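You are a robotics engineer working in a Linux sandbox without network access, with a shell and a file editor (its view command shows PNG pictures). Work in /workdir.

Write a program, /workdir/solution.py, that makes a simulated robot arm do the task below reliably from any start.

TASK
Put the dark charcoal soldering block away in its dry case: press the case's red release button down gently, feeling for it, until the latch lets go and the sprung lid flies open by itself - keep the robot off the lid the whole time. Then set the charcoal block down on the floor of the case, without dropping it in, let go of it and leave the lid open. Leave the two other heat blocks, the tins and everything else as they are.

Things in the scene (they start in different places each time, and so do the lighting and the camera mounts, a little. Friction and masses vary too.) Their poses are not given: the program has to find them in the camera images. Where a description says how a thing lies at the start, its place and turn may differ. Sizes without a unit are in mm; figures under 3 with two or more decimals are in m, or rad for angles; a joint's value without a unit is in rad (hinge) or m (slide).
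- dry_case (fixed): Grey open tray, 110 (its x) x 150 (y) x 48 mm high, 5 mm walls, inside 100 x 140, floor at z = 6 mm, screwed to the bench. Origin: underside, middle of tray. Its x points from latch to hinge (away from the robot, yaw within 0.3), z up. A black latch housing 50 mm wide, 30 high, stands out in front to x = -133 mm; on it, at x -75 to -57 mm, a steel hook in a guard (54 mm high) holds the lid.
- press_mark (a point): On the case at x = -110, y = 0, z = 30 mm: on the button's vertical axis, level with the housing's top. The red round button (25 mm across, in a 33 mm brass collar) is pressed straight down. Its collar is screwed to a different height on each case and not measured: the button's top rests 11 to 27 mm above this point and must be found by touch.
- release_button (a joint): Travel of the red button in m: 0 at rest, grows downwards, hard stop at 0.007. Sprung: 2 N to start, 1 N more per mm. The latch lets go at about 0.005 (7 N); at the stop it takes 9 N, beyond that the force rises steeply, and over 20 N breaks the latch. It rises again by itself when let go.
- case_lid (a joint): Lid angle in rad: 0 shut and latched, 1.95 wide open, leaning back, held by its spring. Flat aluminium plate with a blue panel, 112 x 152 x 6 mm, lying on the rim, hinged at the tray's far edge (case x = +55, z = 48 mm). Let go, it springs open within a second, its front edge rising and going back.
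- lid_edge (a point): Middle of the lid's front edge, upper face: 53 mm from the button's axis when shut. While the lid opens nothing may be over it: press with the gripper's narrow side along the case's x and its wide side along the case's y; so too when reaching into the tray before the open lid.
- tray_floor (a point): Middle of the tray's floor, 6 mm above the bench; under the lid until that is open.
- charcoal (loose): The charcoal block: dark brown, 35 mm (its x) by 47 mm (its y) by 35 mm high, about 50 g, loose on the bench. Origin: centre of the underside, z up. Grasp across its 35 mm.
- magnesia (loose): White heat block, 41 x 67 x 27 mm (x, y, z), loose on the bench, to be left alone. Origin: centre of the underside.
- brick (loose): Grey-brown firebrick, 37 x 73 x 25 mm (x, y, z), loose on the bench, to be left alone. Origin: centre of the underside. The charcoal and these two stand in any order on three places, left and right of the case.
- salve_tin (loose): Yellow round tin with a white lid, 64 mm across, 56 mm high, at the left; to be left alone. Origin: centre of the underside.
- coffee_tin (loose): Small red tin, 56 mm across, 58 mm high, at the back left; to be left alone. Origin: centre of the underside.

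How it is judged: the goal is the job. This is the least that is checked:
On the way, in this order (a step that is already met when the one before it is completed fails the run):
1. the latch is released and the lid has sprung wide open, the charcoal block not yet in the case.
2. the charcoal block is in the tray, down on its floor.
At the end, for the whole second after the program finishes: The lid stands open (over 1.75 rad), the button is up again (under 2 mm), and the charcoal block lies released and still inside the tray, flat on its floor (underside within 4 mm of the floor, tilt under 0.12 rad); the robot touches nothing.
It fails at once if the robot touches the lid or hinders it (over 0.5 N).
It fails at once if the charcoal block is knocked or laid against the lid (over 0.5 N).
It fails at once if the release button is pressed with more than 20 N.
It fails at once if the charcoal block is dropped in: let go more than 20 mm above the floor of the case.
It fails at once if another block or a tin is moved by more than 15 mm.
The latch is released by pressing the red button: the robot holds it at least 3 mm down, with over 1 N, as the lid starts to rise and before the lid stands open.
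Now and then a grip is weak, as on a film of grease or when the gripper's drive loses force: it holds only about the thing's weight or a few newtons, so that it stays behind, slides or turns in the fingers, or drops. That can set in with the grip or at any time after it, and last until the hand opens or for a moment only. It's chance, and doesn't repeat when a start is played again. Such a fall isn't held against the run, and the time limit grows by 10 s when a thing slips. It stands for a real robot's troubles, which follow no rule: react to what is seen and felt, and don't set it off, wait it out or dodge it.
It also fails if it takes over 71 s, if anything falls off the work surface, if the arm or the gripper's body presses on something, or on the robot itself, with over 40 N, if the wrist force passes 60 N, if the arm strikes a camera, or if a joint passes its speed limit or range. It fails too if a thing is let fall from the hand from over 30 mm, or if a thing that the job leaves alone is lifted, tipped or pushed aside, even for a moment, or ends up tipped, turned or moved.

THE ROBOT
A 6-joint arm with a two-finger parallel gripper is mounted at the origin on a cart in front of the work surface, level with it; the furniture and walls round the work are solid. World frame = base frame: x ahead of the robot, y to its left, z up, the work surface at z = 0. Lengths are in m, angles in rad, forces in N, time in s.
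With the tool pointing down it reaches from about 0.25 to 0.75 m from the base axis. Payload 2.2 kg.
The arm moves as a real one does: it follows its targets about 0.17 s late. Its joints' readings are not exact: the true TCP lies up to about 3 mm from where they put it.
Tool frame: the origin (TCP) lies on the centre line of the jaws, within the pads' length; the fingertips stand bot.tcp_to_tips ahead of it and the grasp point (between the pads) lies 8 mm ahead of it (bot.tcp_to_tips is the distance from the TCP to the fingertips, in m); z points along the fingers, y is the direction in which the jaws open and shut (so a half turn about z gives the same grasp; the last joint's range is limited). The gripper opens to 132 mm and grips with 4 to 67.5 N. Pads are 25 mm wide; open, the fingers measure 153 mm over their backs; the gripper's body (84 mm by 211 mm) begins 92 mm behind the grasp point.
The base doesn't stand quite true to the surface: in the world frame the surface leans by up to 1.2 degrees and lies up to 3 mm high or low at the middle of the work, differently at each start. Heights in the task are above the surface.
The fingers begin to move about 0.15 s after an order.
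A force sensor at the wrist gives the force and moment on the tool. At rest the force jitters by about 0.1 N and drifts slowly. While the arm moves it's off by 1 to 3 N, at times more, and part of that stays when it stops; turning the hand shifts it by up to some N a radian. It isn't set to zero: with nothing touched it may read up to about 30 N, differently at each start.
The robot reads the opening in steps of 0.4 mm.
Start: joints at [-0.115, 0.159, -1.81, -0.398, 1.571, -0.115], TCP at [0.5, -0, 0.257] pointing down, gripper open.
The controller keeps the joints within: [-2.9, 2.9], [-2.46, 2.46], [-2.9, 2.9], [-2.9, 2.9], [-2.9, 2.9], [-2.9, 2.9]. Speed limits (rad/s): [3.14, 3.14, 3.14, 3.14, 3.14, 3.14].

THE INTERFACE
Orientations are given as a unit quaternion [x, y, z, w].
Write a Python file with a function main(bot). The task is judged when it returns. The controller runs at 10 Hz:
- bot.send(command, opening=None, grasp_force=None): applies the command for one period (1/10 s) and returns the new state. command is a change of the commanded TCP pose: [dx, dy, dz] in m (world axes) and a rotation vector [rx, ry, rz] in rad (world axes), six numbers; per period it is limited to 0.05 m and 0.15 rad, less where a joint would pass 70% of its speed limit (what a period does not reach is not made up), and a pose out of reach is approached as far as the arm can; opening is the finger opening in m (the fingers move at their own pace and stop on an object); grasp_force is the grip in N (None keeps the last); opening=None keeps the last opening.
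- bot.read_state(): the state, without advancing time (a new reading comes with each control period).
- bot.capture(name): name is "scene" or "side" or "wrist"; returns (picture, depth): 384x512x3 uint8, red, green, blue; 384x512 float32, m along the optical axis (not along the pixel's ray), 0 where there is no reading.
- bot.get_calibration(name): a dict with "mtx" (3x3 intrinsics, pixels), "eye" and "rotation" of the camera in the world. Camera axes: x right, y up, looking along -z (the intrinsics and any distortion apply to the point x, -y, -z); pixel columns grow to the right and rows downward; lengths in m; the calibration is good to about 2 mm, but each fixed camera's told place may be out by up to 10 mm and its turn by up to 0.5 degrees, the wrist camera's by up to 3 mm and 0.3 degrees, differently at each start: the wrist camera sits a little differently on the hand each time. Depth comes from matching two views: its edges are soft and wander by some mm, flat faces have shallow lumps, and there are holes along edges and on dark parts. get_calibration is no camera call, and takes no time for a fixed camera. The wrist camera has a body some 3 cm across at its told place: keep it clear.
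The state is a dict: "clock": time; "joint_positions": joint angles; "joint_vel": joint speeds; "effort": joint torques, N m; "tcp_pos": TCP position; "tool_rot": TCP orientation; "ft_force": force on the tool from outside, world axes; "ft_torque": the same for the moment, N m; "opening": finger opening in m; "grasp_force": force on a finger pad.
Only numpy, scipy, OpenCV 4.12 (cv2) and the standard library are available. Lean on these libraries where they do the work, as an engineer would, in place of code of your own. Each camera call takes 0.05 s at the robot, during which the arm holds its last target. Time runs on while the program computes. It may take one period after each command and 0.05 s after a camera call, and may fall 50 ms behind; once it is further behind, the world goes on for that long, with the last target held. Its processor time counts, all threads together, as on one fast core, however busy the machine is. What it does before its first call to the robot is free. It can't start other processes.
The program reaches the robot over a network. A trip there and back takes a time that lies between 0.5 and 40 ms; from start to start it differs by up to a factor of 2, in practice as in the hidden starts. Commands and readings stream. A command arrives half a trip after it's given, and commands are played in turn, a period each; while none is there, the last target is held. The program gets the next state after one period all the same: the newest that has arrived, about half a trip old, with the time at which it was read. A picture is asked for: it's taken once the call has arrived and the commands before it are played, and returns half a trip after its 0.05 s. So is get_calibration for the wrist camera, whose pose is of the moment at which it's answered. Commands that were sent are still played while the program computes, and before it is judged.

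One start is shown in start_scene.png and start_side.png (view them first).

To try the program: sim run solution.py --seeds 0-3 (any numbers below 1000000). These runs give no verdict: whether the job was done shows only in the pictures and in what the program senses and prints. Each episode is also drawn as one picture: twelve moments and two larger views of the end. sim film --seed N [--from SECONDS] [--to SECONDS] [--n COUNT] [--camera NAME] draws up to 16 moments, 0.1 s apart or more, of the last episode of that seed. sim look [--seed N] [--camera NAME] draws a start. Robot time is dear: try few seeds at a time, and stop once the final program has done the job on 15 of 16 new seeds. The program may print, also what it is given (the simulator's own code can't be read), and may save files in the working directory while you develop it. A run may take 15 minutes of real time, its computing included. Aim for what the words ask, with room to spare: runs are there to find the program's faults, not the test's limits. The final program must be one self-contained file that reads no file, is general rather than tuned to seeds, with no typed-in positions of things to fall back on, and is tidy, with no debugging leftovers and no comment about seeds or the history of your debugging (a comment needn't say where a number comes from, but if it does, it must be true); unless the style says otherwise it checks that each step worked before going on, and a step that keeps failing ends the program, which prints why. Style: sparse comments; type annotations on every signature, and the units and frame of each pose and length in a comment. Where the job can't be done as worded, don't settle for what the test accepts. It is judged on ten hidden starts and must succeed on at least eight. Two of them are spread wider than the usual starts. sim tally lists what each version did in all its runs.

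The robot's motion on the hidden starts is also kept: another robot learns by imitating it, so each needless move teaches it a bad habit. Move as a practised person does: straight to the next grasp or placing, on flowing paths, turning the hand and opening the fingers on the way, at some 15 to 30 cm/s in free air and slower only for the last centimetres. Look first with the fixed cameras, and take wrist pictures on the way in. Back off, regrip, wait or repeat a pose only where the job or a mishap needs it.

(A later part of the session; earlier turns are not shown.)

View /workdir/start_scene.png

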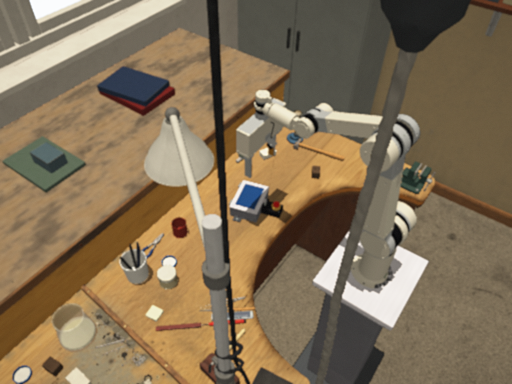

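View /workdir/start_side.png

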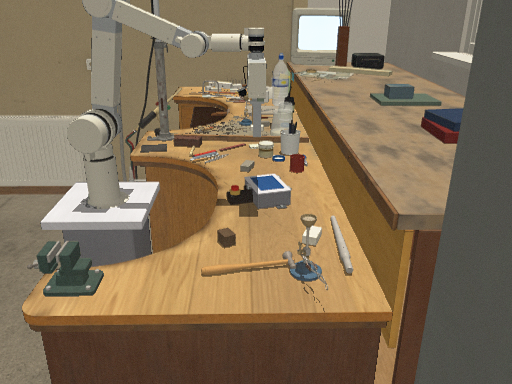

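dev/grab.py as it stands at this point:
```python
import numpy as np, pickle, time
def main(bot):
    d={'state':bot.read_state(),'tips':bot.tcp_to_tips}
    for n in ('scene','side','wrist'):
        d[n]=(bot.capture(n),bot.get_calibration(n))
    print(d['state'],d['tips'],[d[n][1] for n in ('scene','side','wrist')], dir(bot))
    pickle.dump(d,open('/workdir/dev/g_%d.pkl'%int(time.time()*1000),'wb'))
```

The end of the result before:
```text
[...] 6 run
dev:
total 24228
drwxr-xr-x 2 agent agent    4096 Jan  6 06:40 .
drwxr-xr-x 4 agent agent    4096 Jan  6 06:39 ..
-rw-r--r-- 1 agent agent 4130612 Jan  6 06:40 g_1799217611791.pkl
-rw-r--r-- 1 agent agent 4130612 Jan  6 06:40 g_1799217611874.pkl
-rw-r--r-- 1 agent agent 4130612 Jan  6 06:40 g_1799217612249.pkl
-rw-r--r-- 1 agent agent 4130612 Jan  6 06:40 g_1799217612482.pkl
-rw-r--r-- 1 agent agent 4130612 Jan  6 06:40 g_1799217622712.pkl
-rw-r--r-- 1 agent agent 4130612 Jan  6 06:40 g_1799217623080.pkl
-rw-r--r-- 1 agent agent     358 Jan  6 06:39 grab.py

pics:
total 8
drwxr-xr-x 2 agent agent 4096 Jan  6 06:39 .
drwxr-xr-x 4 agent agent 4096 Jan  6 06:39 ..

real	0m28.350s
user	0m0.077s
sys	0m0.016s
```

```bash
cd /workdir; cat > dev/v.py <<'E'
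import numpy as np, pickle, glob, cv2
from scipy.spatial.transform import Rotation as R
def cloud(cap):
    (im,d),c=cap; K=c['mtx']; v,u=np.mgrid[:384,:512]
    p=np.stack([(u-K[0,2])/K[0,0]*d,-(v-K[1,2])/K[1,1]*d,-d],-1)
    return p@R.from_quat(c['rotation']).as_matrix().T+c['eye']
def ortho(cap,res=.002):
    P=cloud(cap); im,d=cap[0]; ok=(d>0)&(P[...,2]<.15)
    p=P[ok];c=im[ok];o=np.argsort(p[:,2]);p=p[o];c=c[o]
    H,W=int(.6/res),int(1.0/res); A=np.zeros((H,W,3),np.uint8);Z=A.copy()
    r=((.8-p[:,0])/res).astype(int);q=((.5-p[:,1])/res).astype(int)
    col=cv2.applyColorMap(np.clip((p[:,2]+.02)/.09*255,0,255).astype(np.uint8)[:,None],cv2.COLORMAP_TURBO)[:,0]
    for a in(0,1):
      for b in (0,1):
        k=(r>=0)&(r<H-1)&(q>=0)&(q<W-1);A[r[k]+a,q[k]+b]=c[k][:,::-1];Z[r[k]+a,q[k]+b]=col[k]
    return np.hstack([A,Z])
if __name__=='__main__':
    D=[pickle.load(open(f,'rb')) for f in sorted(glob.glob('dev/g_*.pkl'))]
    for n in('scene','side','wrist'):
        ims=[d[n][0][0][...,::-1] for d in D]
        cv2.imwrite(f'dev/{n}.png',np.vstack([np.hstack(ims[:3]),np.hstack(ims[3:6])]))
    cv2.imwrite('dev/o.png',np.vstack([ortho(D[0][n]) for n in('scene','side','wrist')]))
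E
python3 dev/v.py
```

View /workdir/dev/scene.png

View /workdir/dev/side.png

View /workdir/dev/wrist.png

View /workdir/dev/o.png

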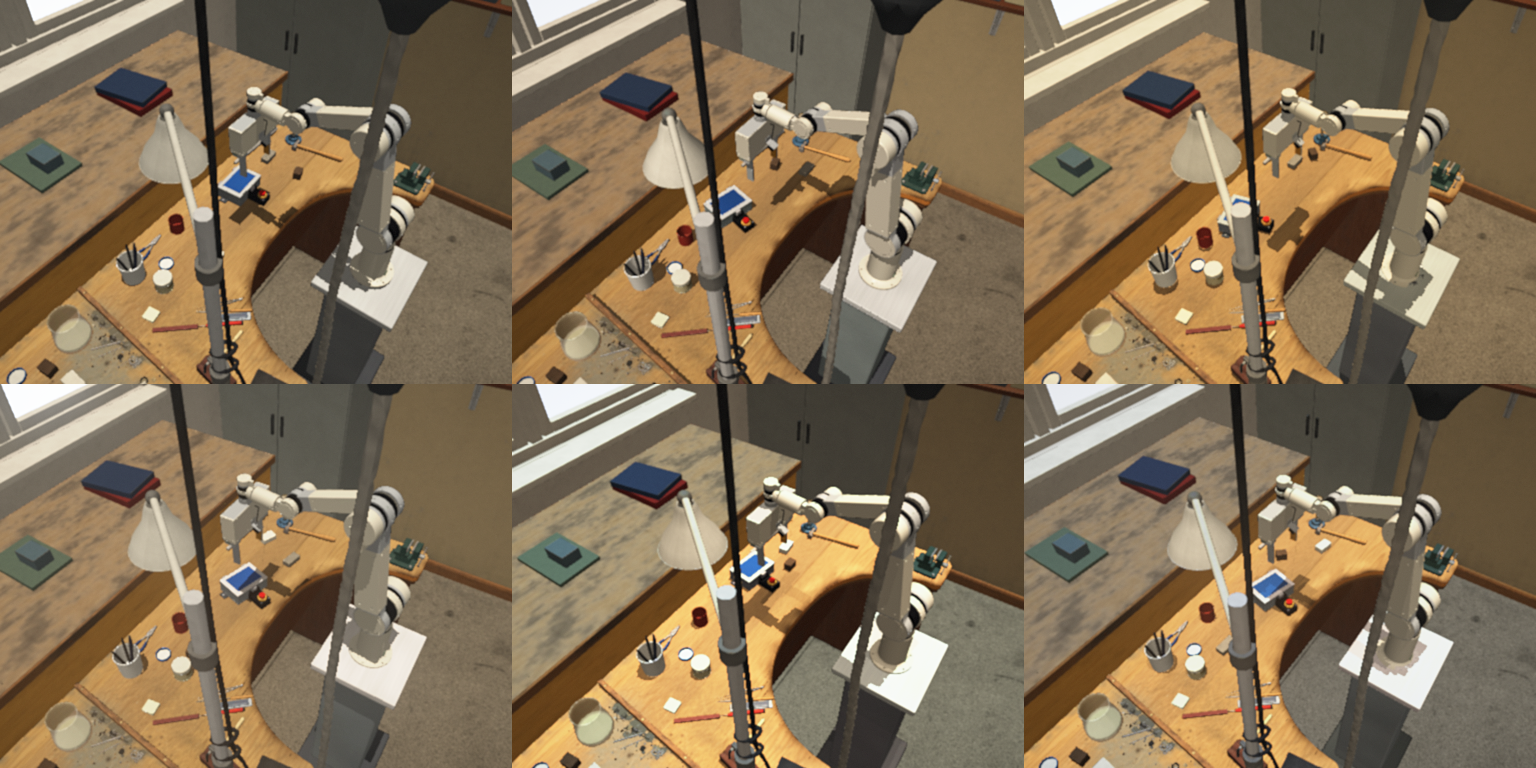

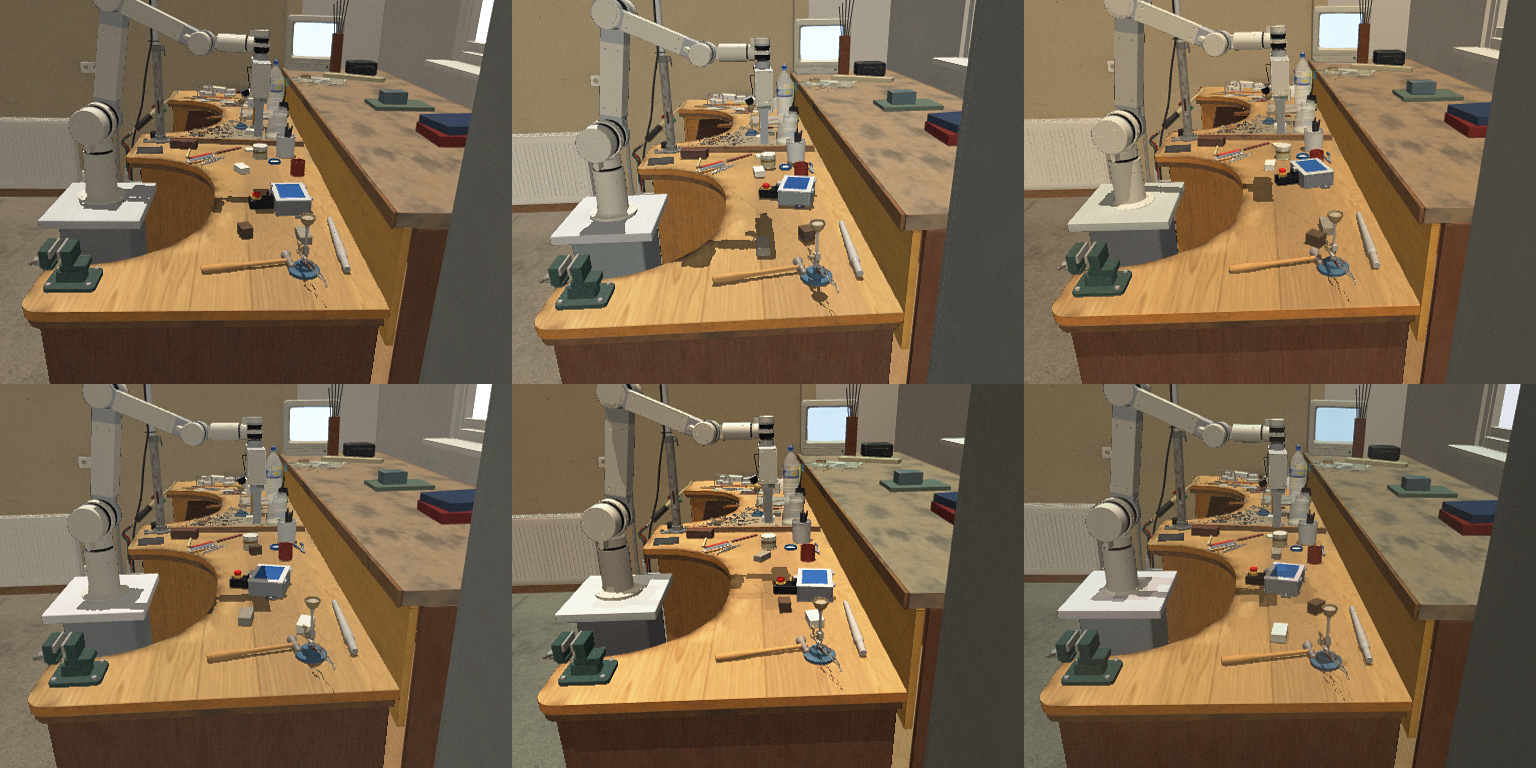

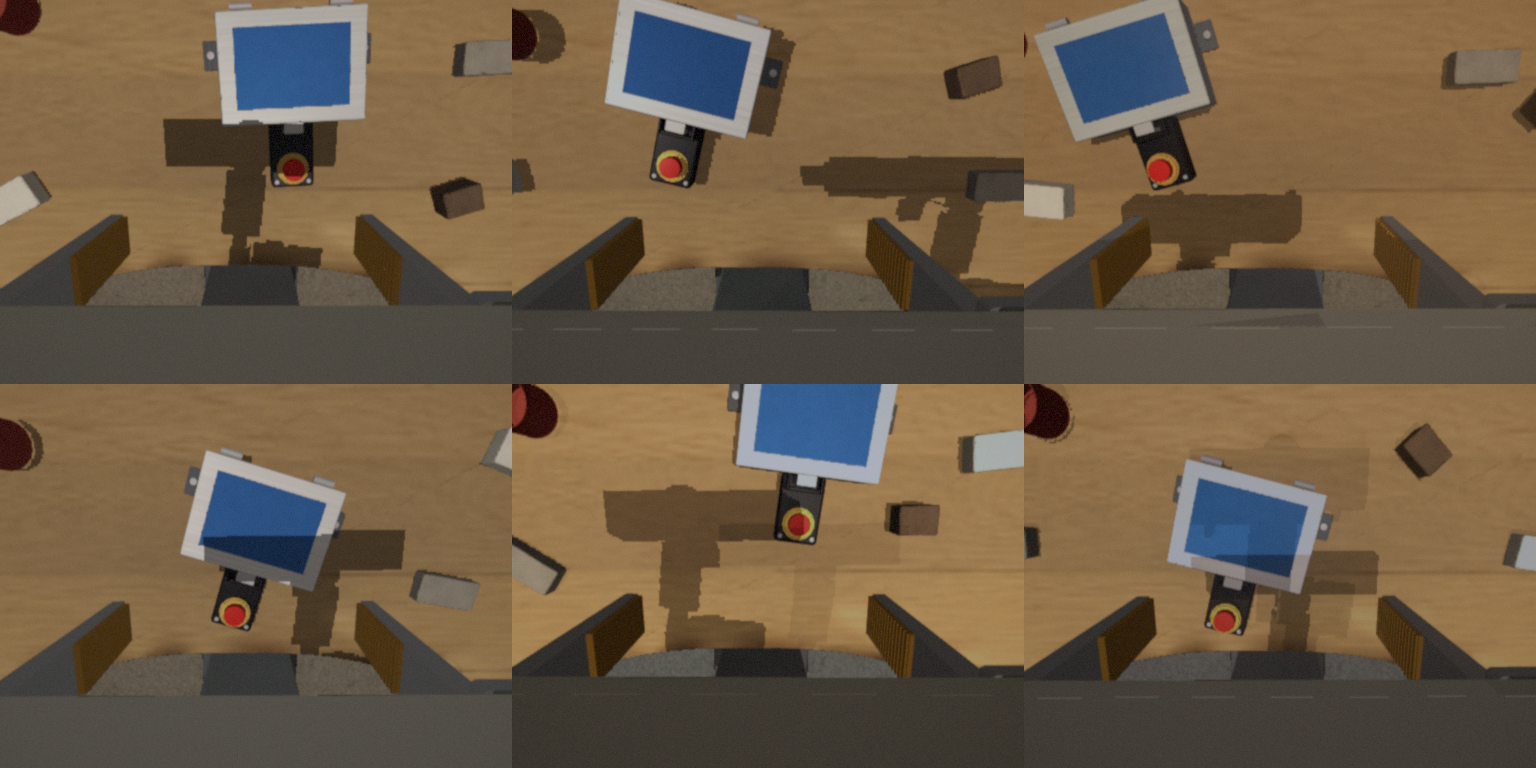

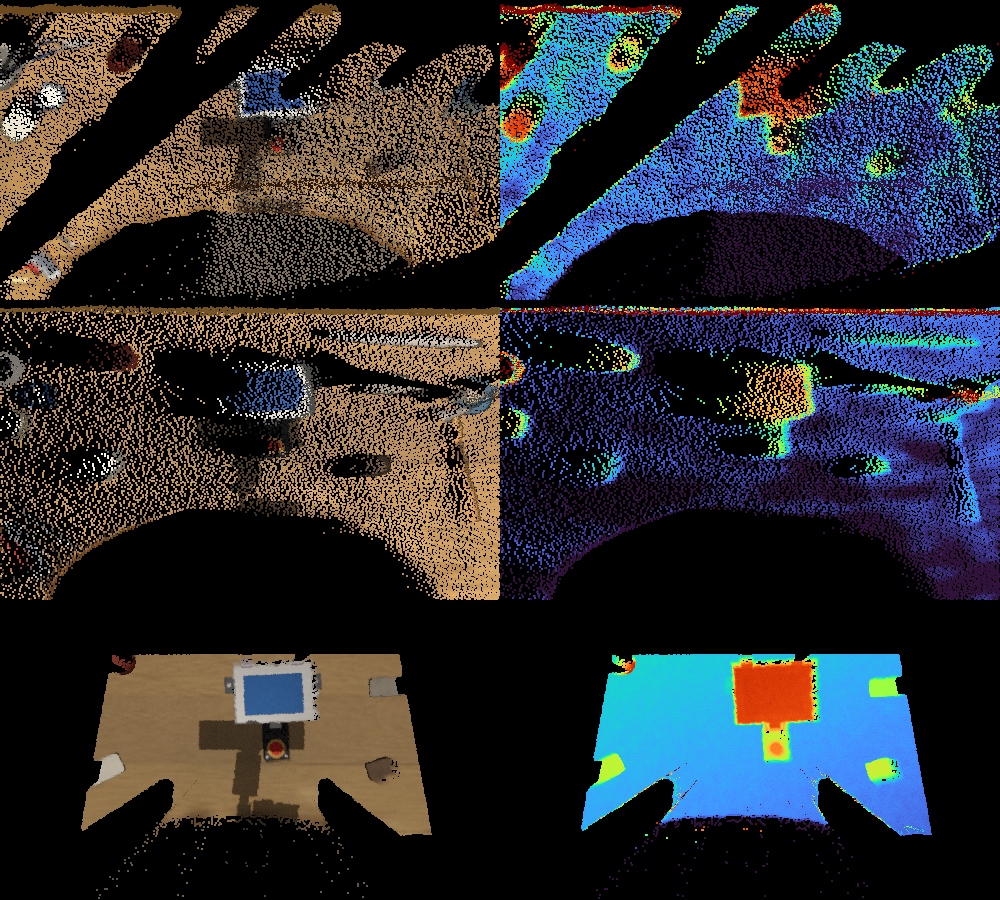

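```bash
cd /workdir; sed -i '/print(d/d' dev/grab.py; sim run dev/grab.py --seeds 6-23 | tail -1; cat > dev/v2.py <<'E'
from v import *
D=[pickle.load(open(f,'rb')) for f in sorted(glob.glob('dev/g_*.pkl'))]
def sheet(ims,n): return np.vstack([np.hstack(ims[i:i+n]) for i in range(0,len(ims),n)])
cv2.imwrite('dev/side.png',sheet([cv2.resize(d['side'][0][0][130:290,200:360,::-1],None,fx=2,fy=2,interpolation=cv2.INTER_CUBIC) for d in D],6))
cv2.imwrite('dev/scene.png',sheet([cv2.resize(d['scene'][0][0][120:280,170:330,::-1],None,fx=2,fy=2,interpolation=cv2.INTER_CUBIC) for d in D],6))
cv2.imwrite('dev/wrist.png',sheet([cv2.resize(d['wrist'][0][0][:280,:,::-1],None,fx=.75,fy=.75) for d in D],4))
# max height map
A=np.zeros((160,280))
for d in D[:6]:
  for n in('scene','side'):
    P=cloud(d[n]);p=P[(d[n][0][1]>0)&(P[...,2]<.7)]
    r=((.9-p[:,0])/.005).astype(int);q=((.7-p[:,1])/.005).astype(int);k=(r>=0)&(r<160)&(q>=0)&(q<280)
    np.maximum.at(A,(r[k],q[k]),p[k,2])
im=cv2.resize(cv2.applyColorMap(np.clip(np.sqrt(A/.7)*255,0,255).astype(np.uint8),cv2.COLORMAP_TURBO),None,fx=5,fy=5,interpolation=0)
for i in range(0,1400,100): cv2.line(im,(i,0),(i,800),(255,255,255));cv2.putText(im,'%.1f'%(.7-i/1000),(i,790),0,.5,(255,255,255))
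for i in range(0,800,100): cv2.line(im,(0,i),(1400,i),(255,255,255));cv2.putText(im,'%.1f'%(.9-i/1000),(0,i+12),0,.5,(255,255,255))
cv2.imwrite('dev/o.png',im)
def mx(x0,x1,y0,y1): return A[int((.9-x1)/.005):int((.9-x0)/.005),int((.7-y1)/.005):int((.7-y0)/.005)].max()
print('thirdhand',mx(.5,.7,-.55,-.35),'cup',mx(.6,.75,.4,.6),'shelf',mx(.8,.89,-.1,.1))
E
python3 dev/v2.py
```

View /workdir/dev/side.png

View /workdir/dev/scene.png

View /workdir/dev/wrist.png

View /workdir/dev/o.png

```text
18 run
thirdhand 0.30272776011426195 cup 0.5168409146246835 shelf 0.6754039429723295
```

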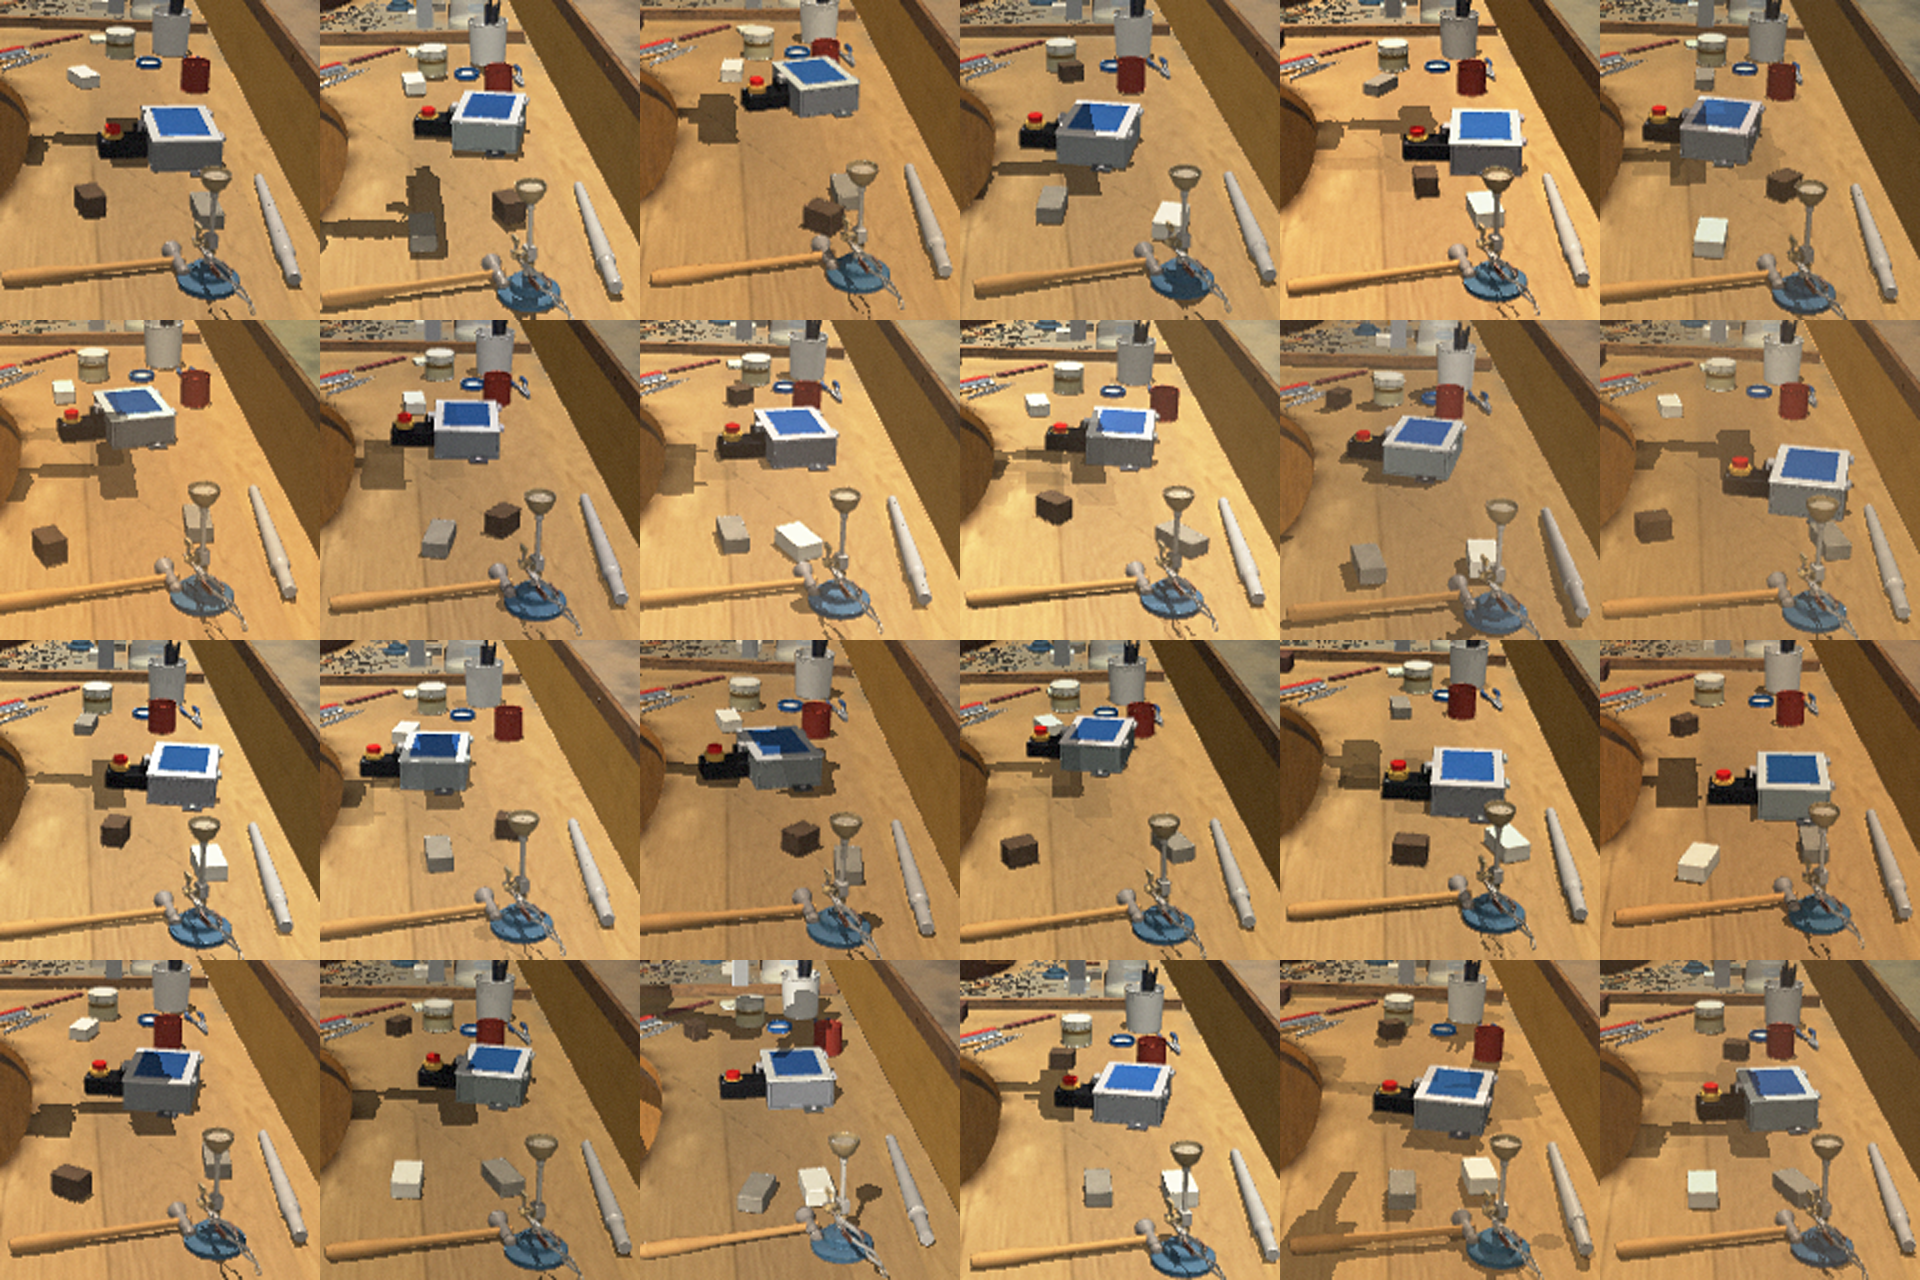

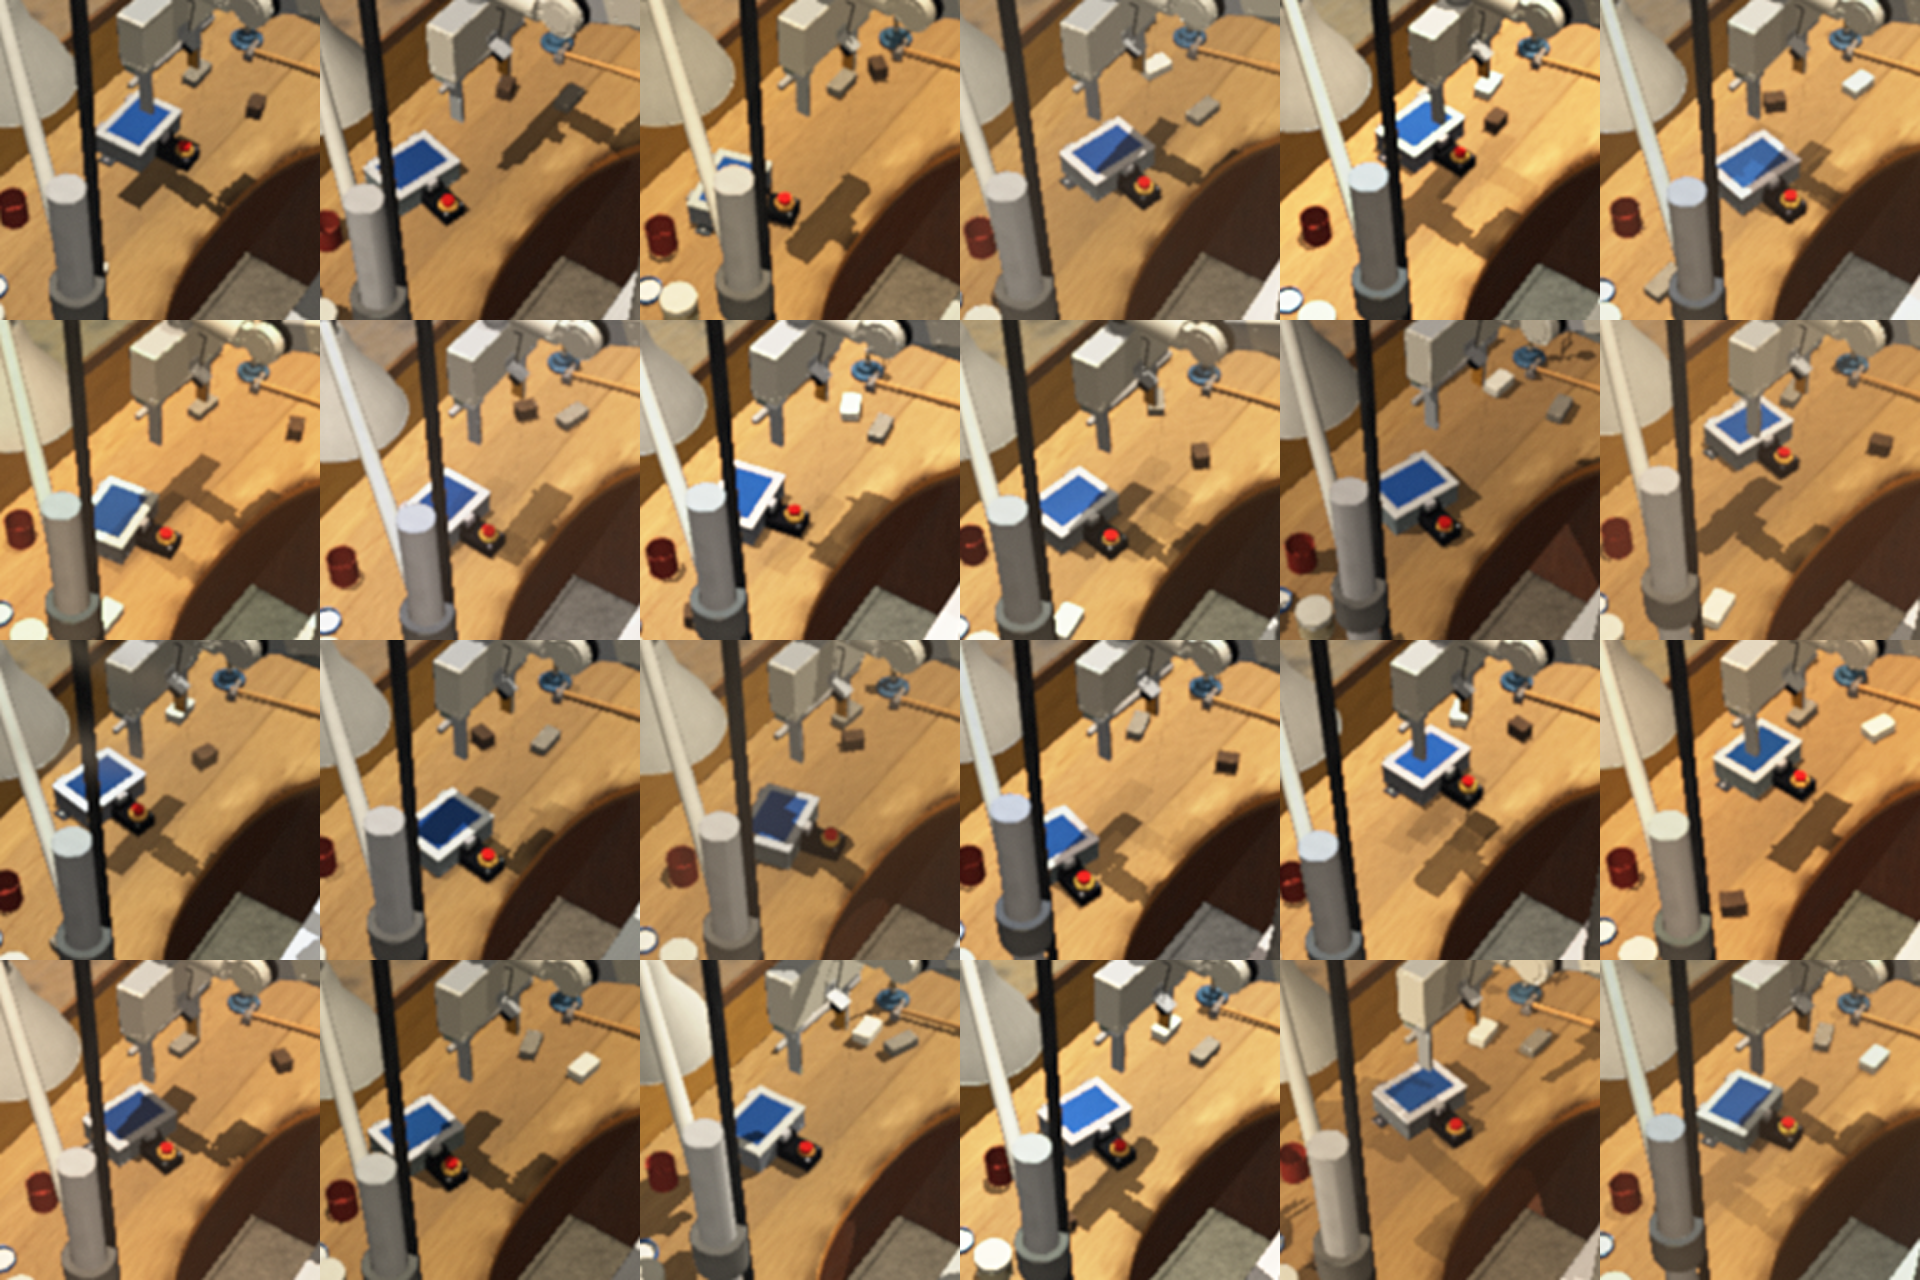

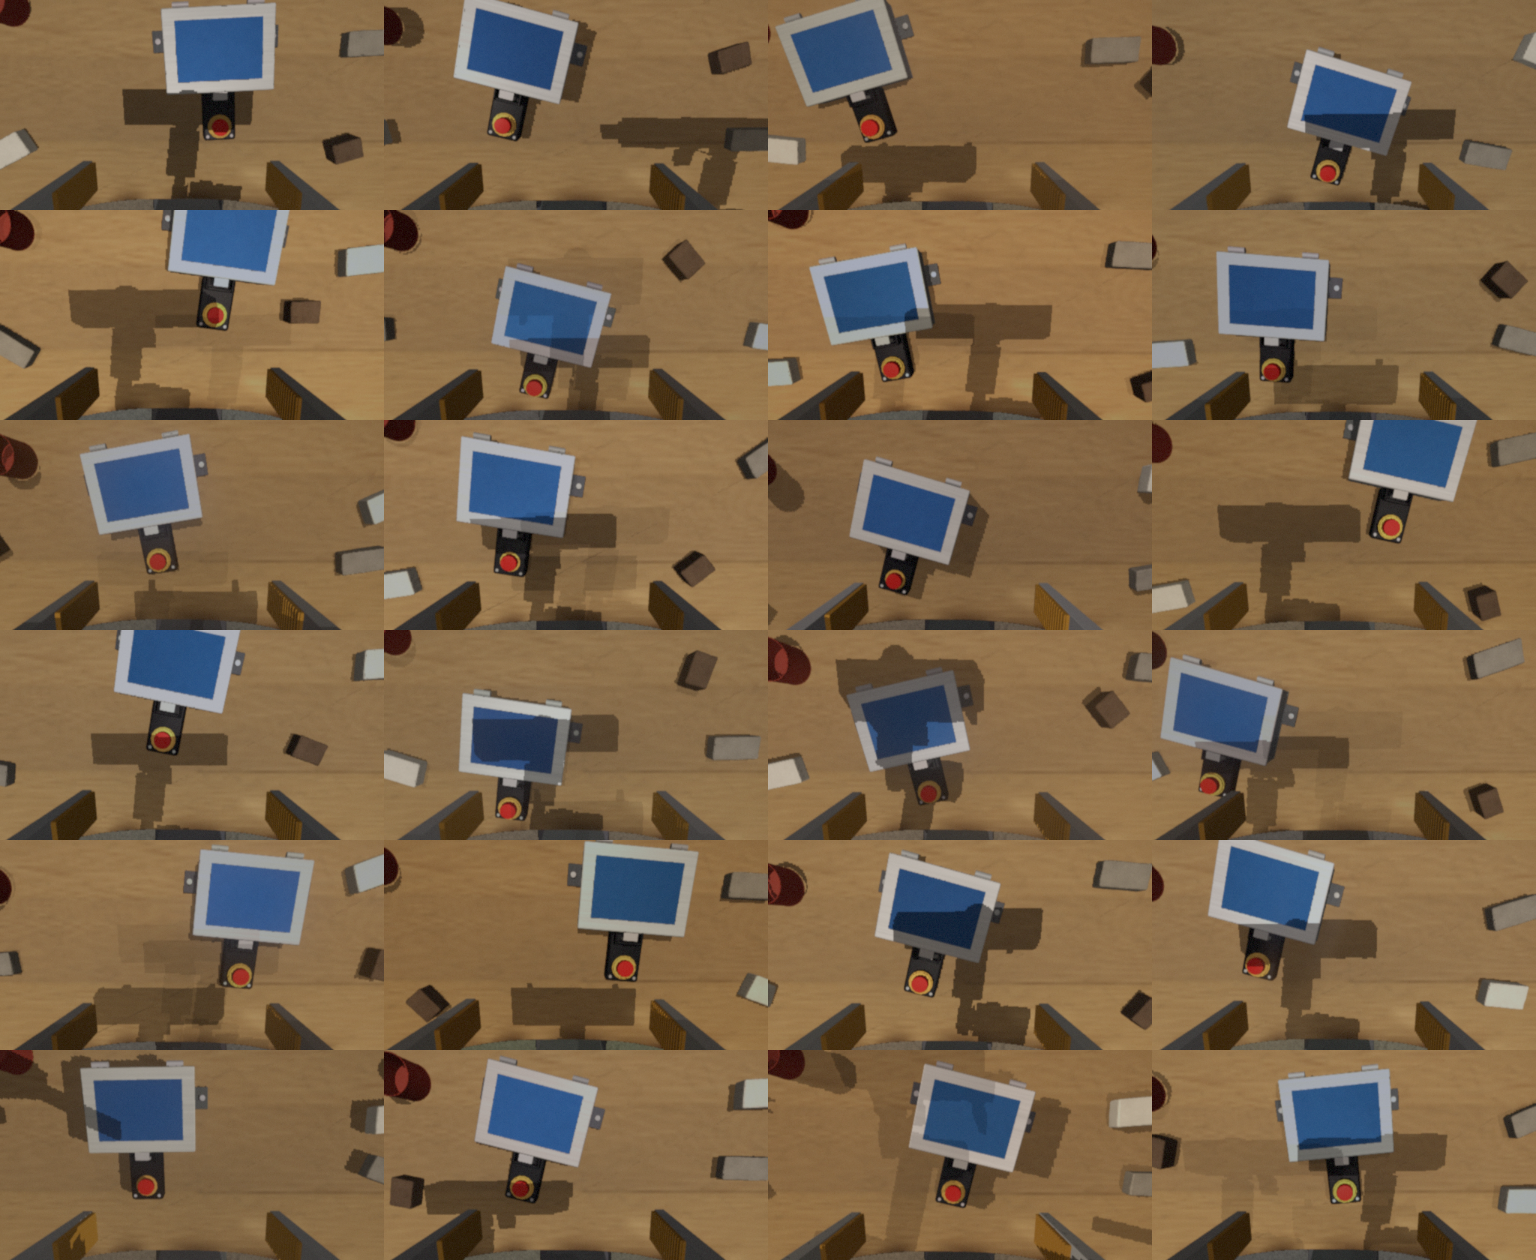

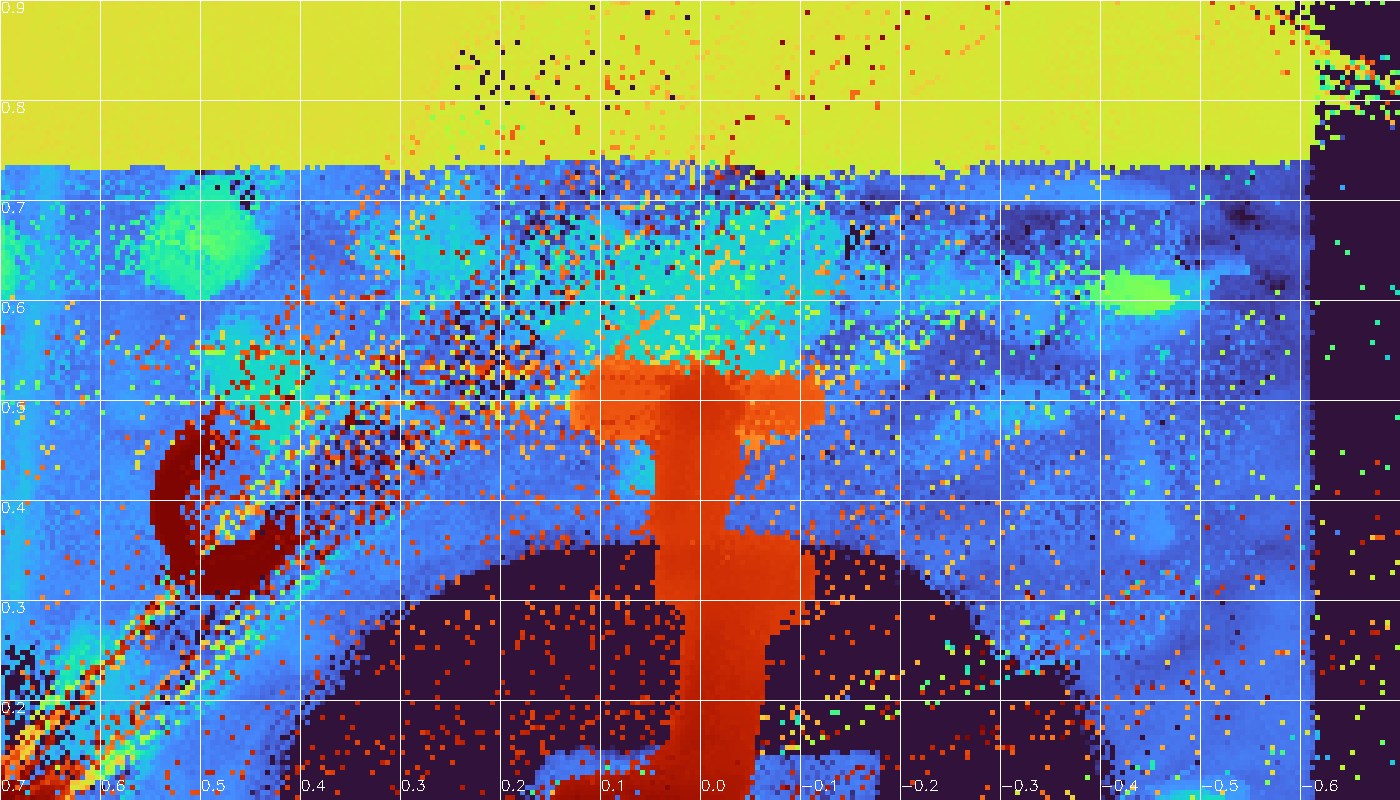

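```bash
cd /workdir; cat > dev/v3.py <<'E'
from v import *
D=[pickle.load(open(f,'rb')) for f in sorted(glob.glob('dev/g_*.pkl'))]
def plot(pts,ax,lim,res=.001):
    W=int((lim[1]-lim[0])/res);H=int((lim[3]-lim[2])/res);A=np.full((H,W,3),255,np.uint8)
    for i in np.arange(np.ceil(lim[0]/.05)*.05,lim[1],.05): x=int((i-lim[0])/res);cv2.line(A,(x,0),(x,H),(220,220,220));cv2.putText(A,'%.2f'%i,(x,H-3),0,.35,(0,0,0))
    for i in np.arange(np.ceil(lim[2]/.05)*.05,lim[3],.05): y=int((lim[3]-i)/res);cv2.line(A,(0,y),(W,y),(220,220,220));cv2.putText(A,'%.2f'%i,(0,y),0,.35,(0,0,0))
    for p,c in pts:
        x=((p[:,ax[0]]-lim[0])/res).astype(int);y=((lim[3]-p[:,ax[1]])/res).astype(int);k=(x>=0)&(x<W)&(y>=0)&(y<H);A[y[k],x[k]]=c
    return A
if __name__=='__main__':
  out=[]
  for d in D[:2]:
    S={n:cloud(d[n])[d[n][0][1]>0] for n in('scene','side')}
    f=lambda g:[(S[n][g(S[n])],c) for n,c in(('scene',(255,0,0)),('side',(0,0,255)))]
    out.append(np.hstack([plot(f(lambda p:abs(p[:,1]+.15)<.35),(0,2),(.35,.9,-.05,.65)),plot(f(lambda p:(p[:,0]>.3)&(p[:,0]<.7)),(1,2),(-.6,.65,-.05,.65))]))
  cv2.imwrite('dev/o.png',np.vstack(out))
E
python3 dev/v3.py; sim look --seed 4 --camera wrist; sim look --seed 4 --camera foo; ls pics
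```

View /workdir/dev/o.png

```text
picture: /workdir/pics/look_1.png
look_1.png
refused: cameras: scene, side, wrist
```

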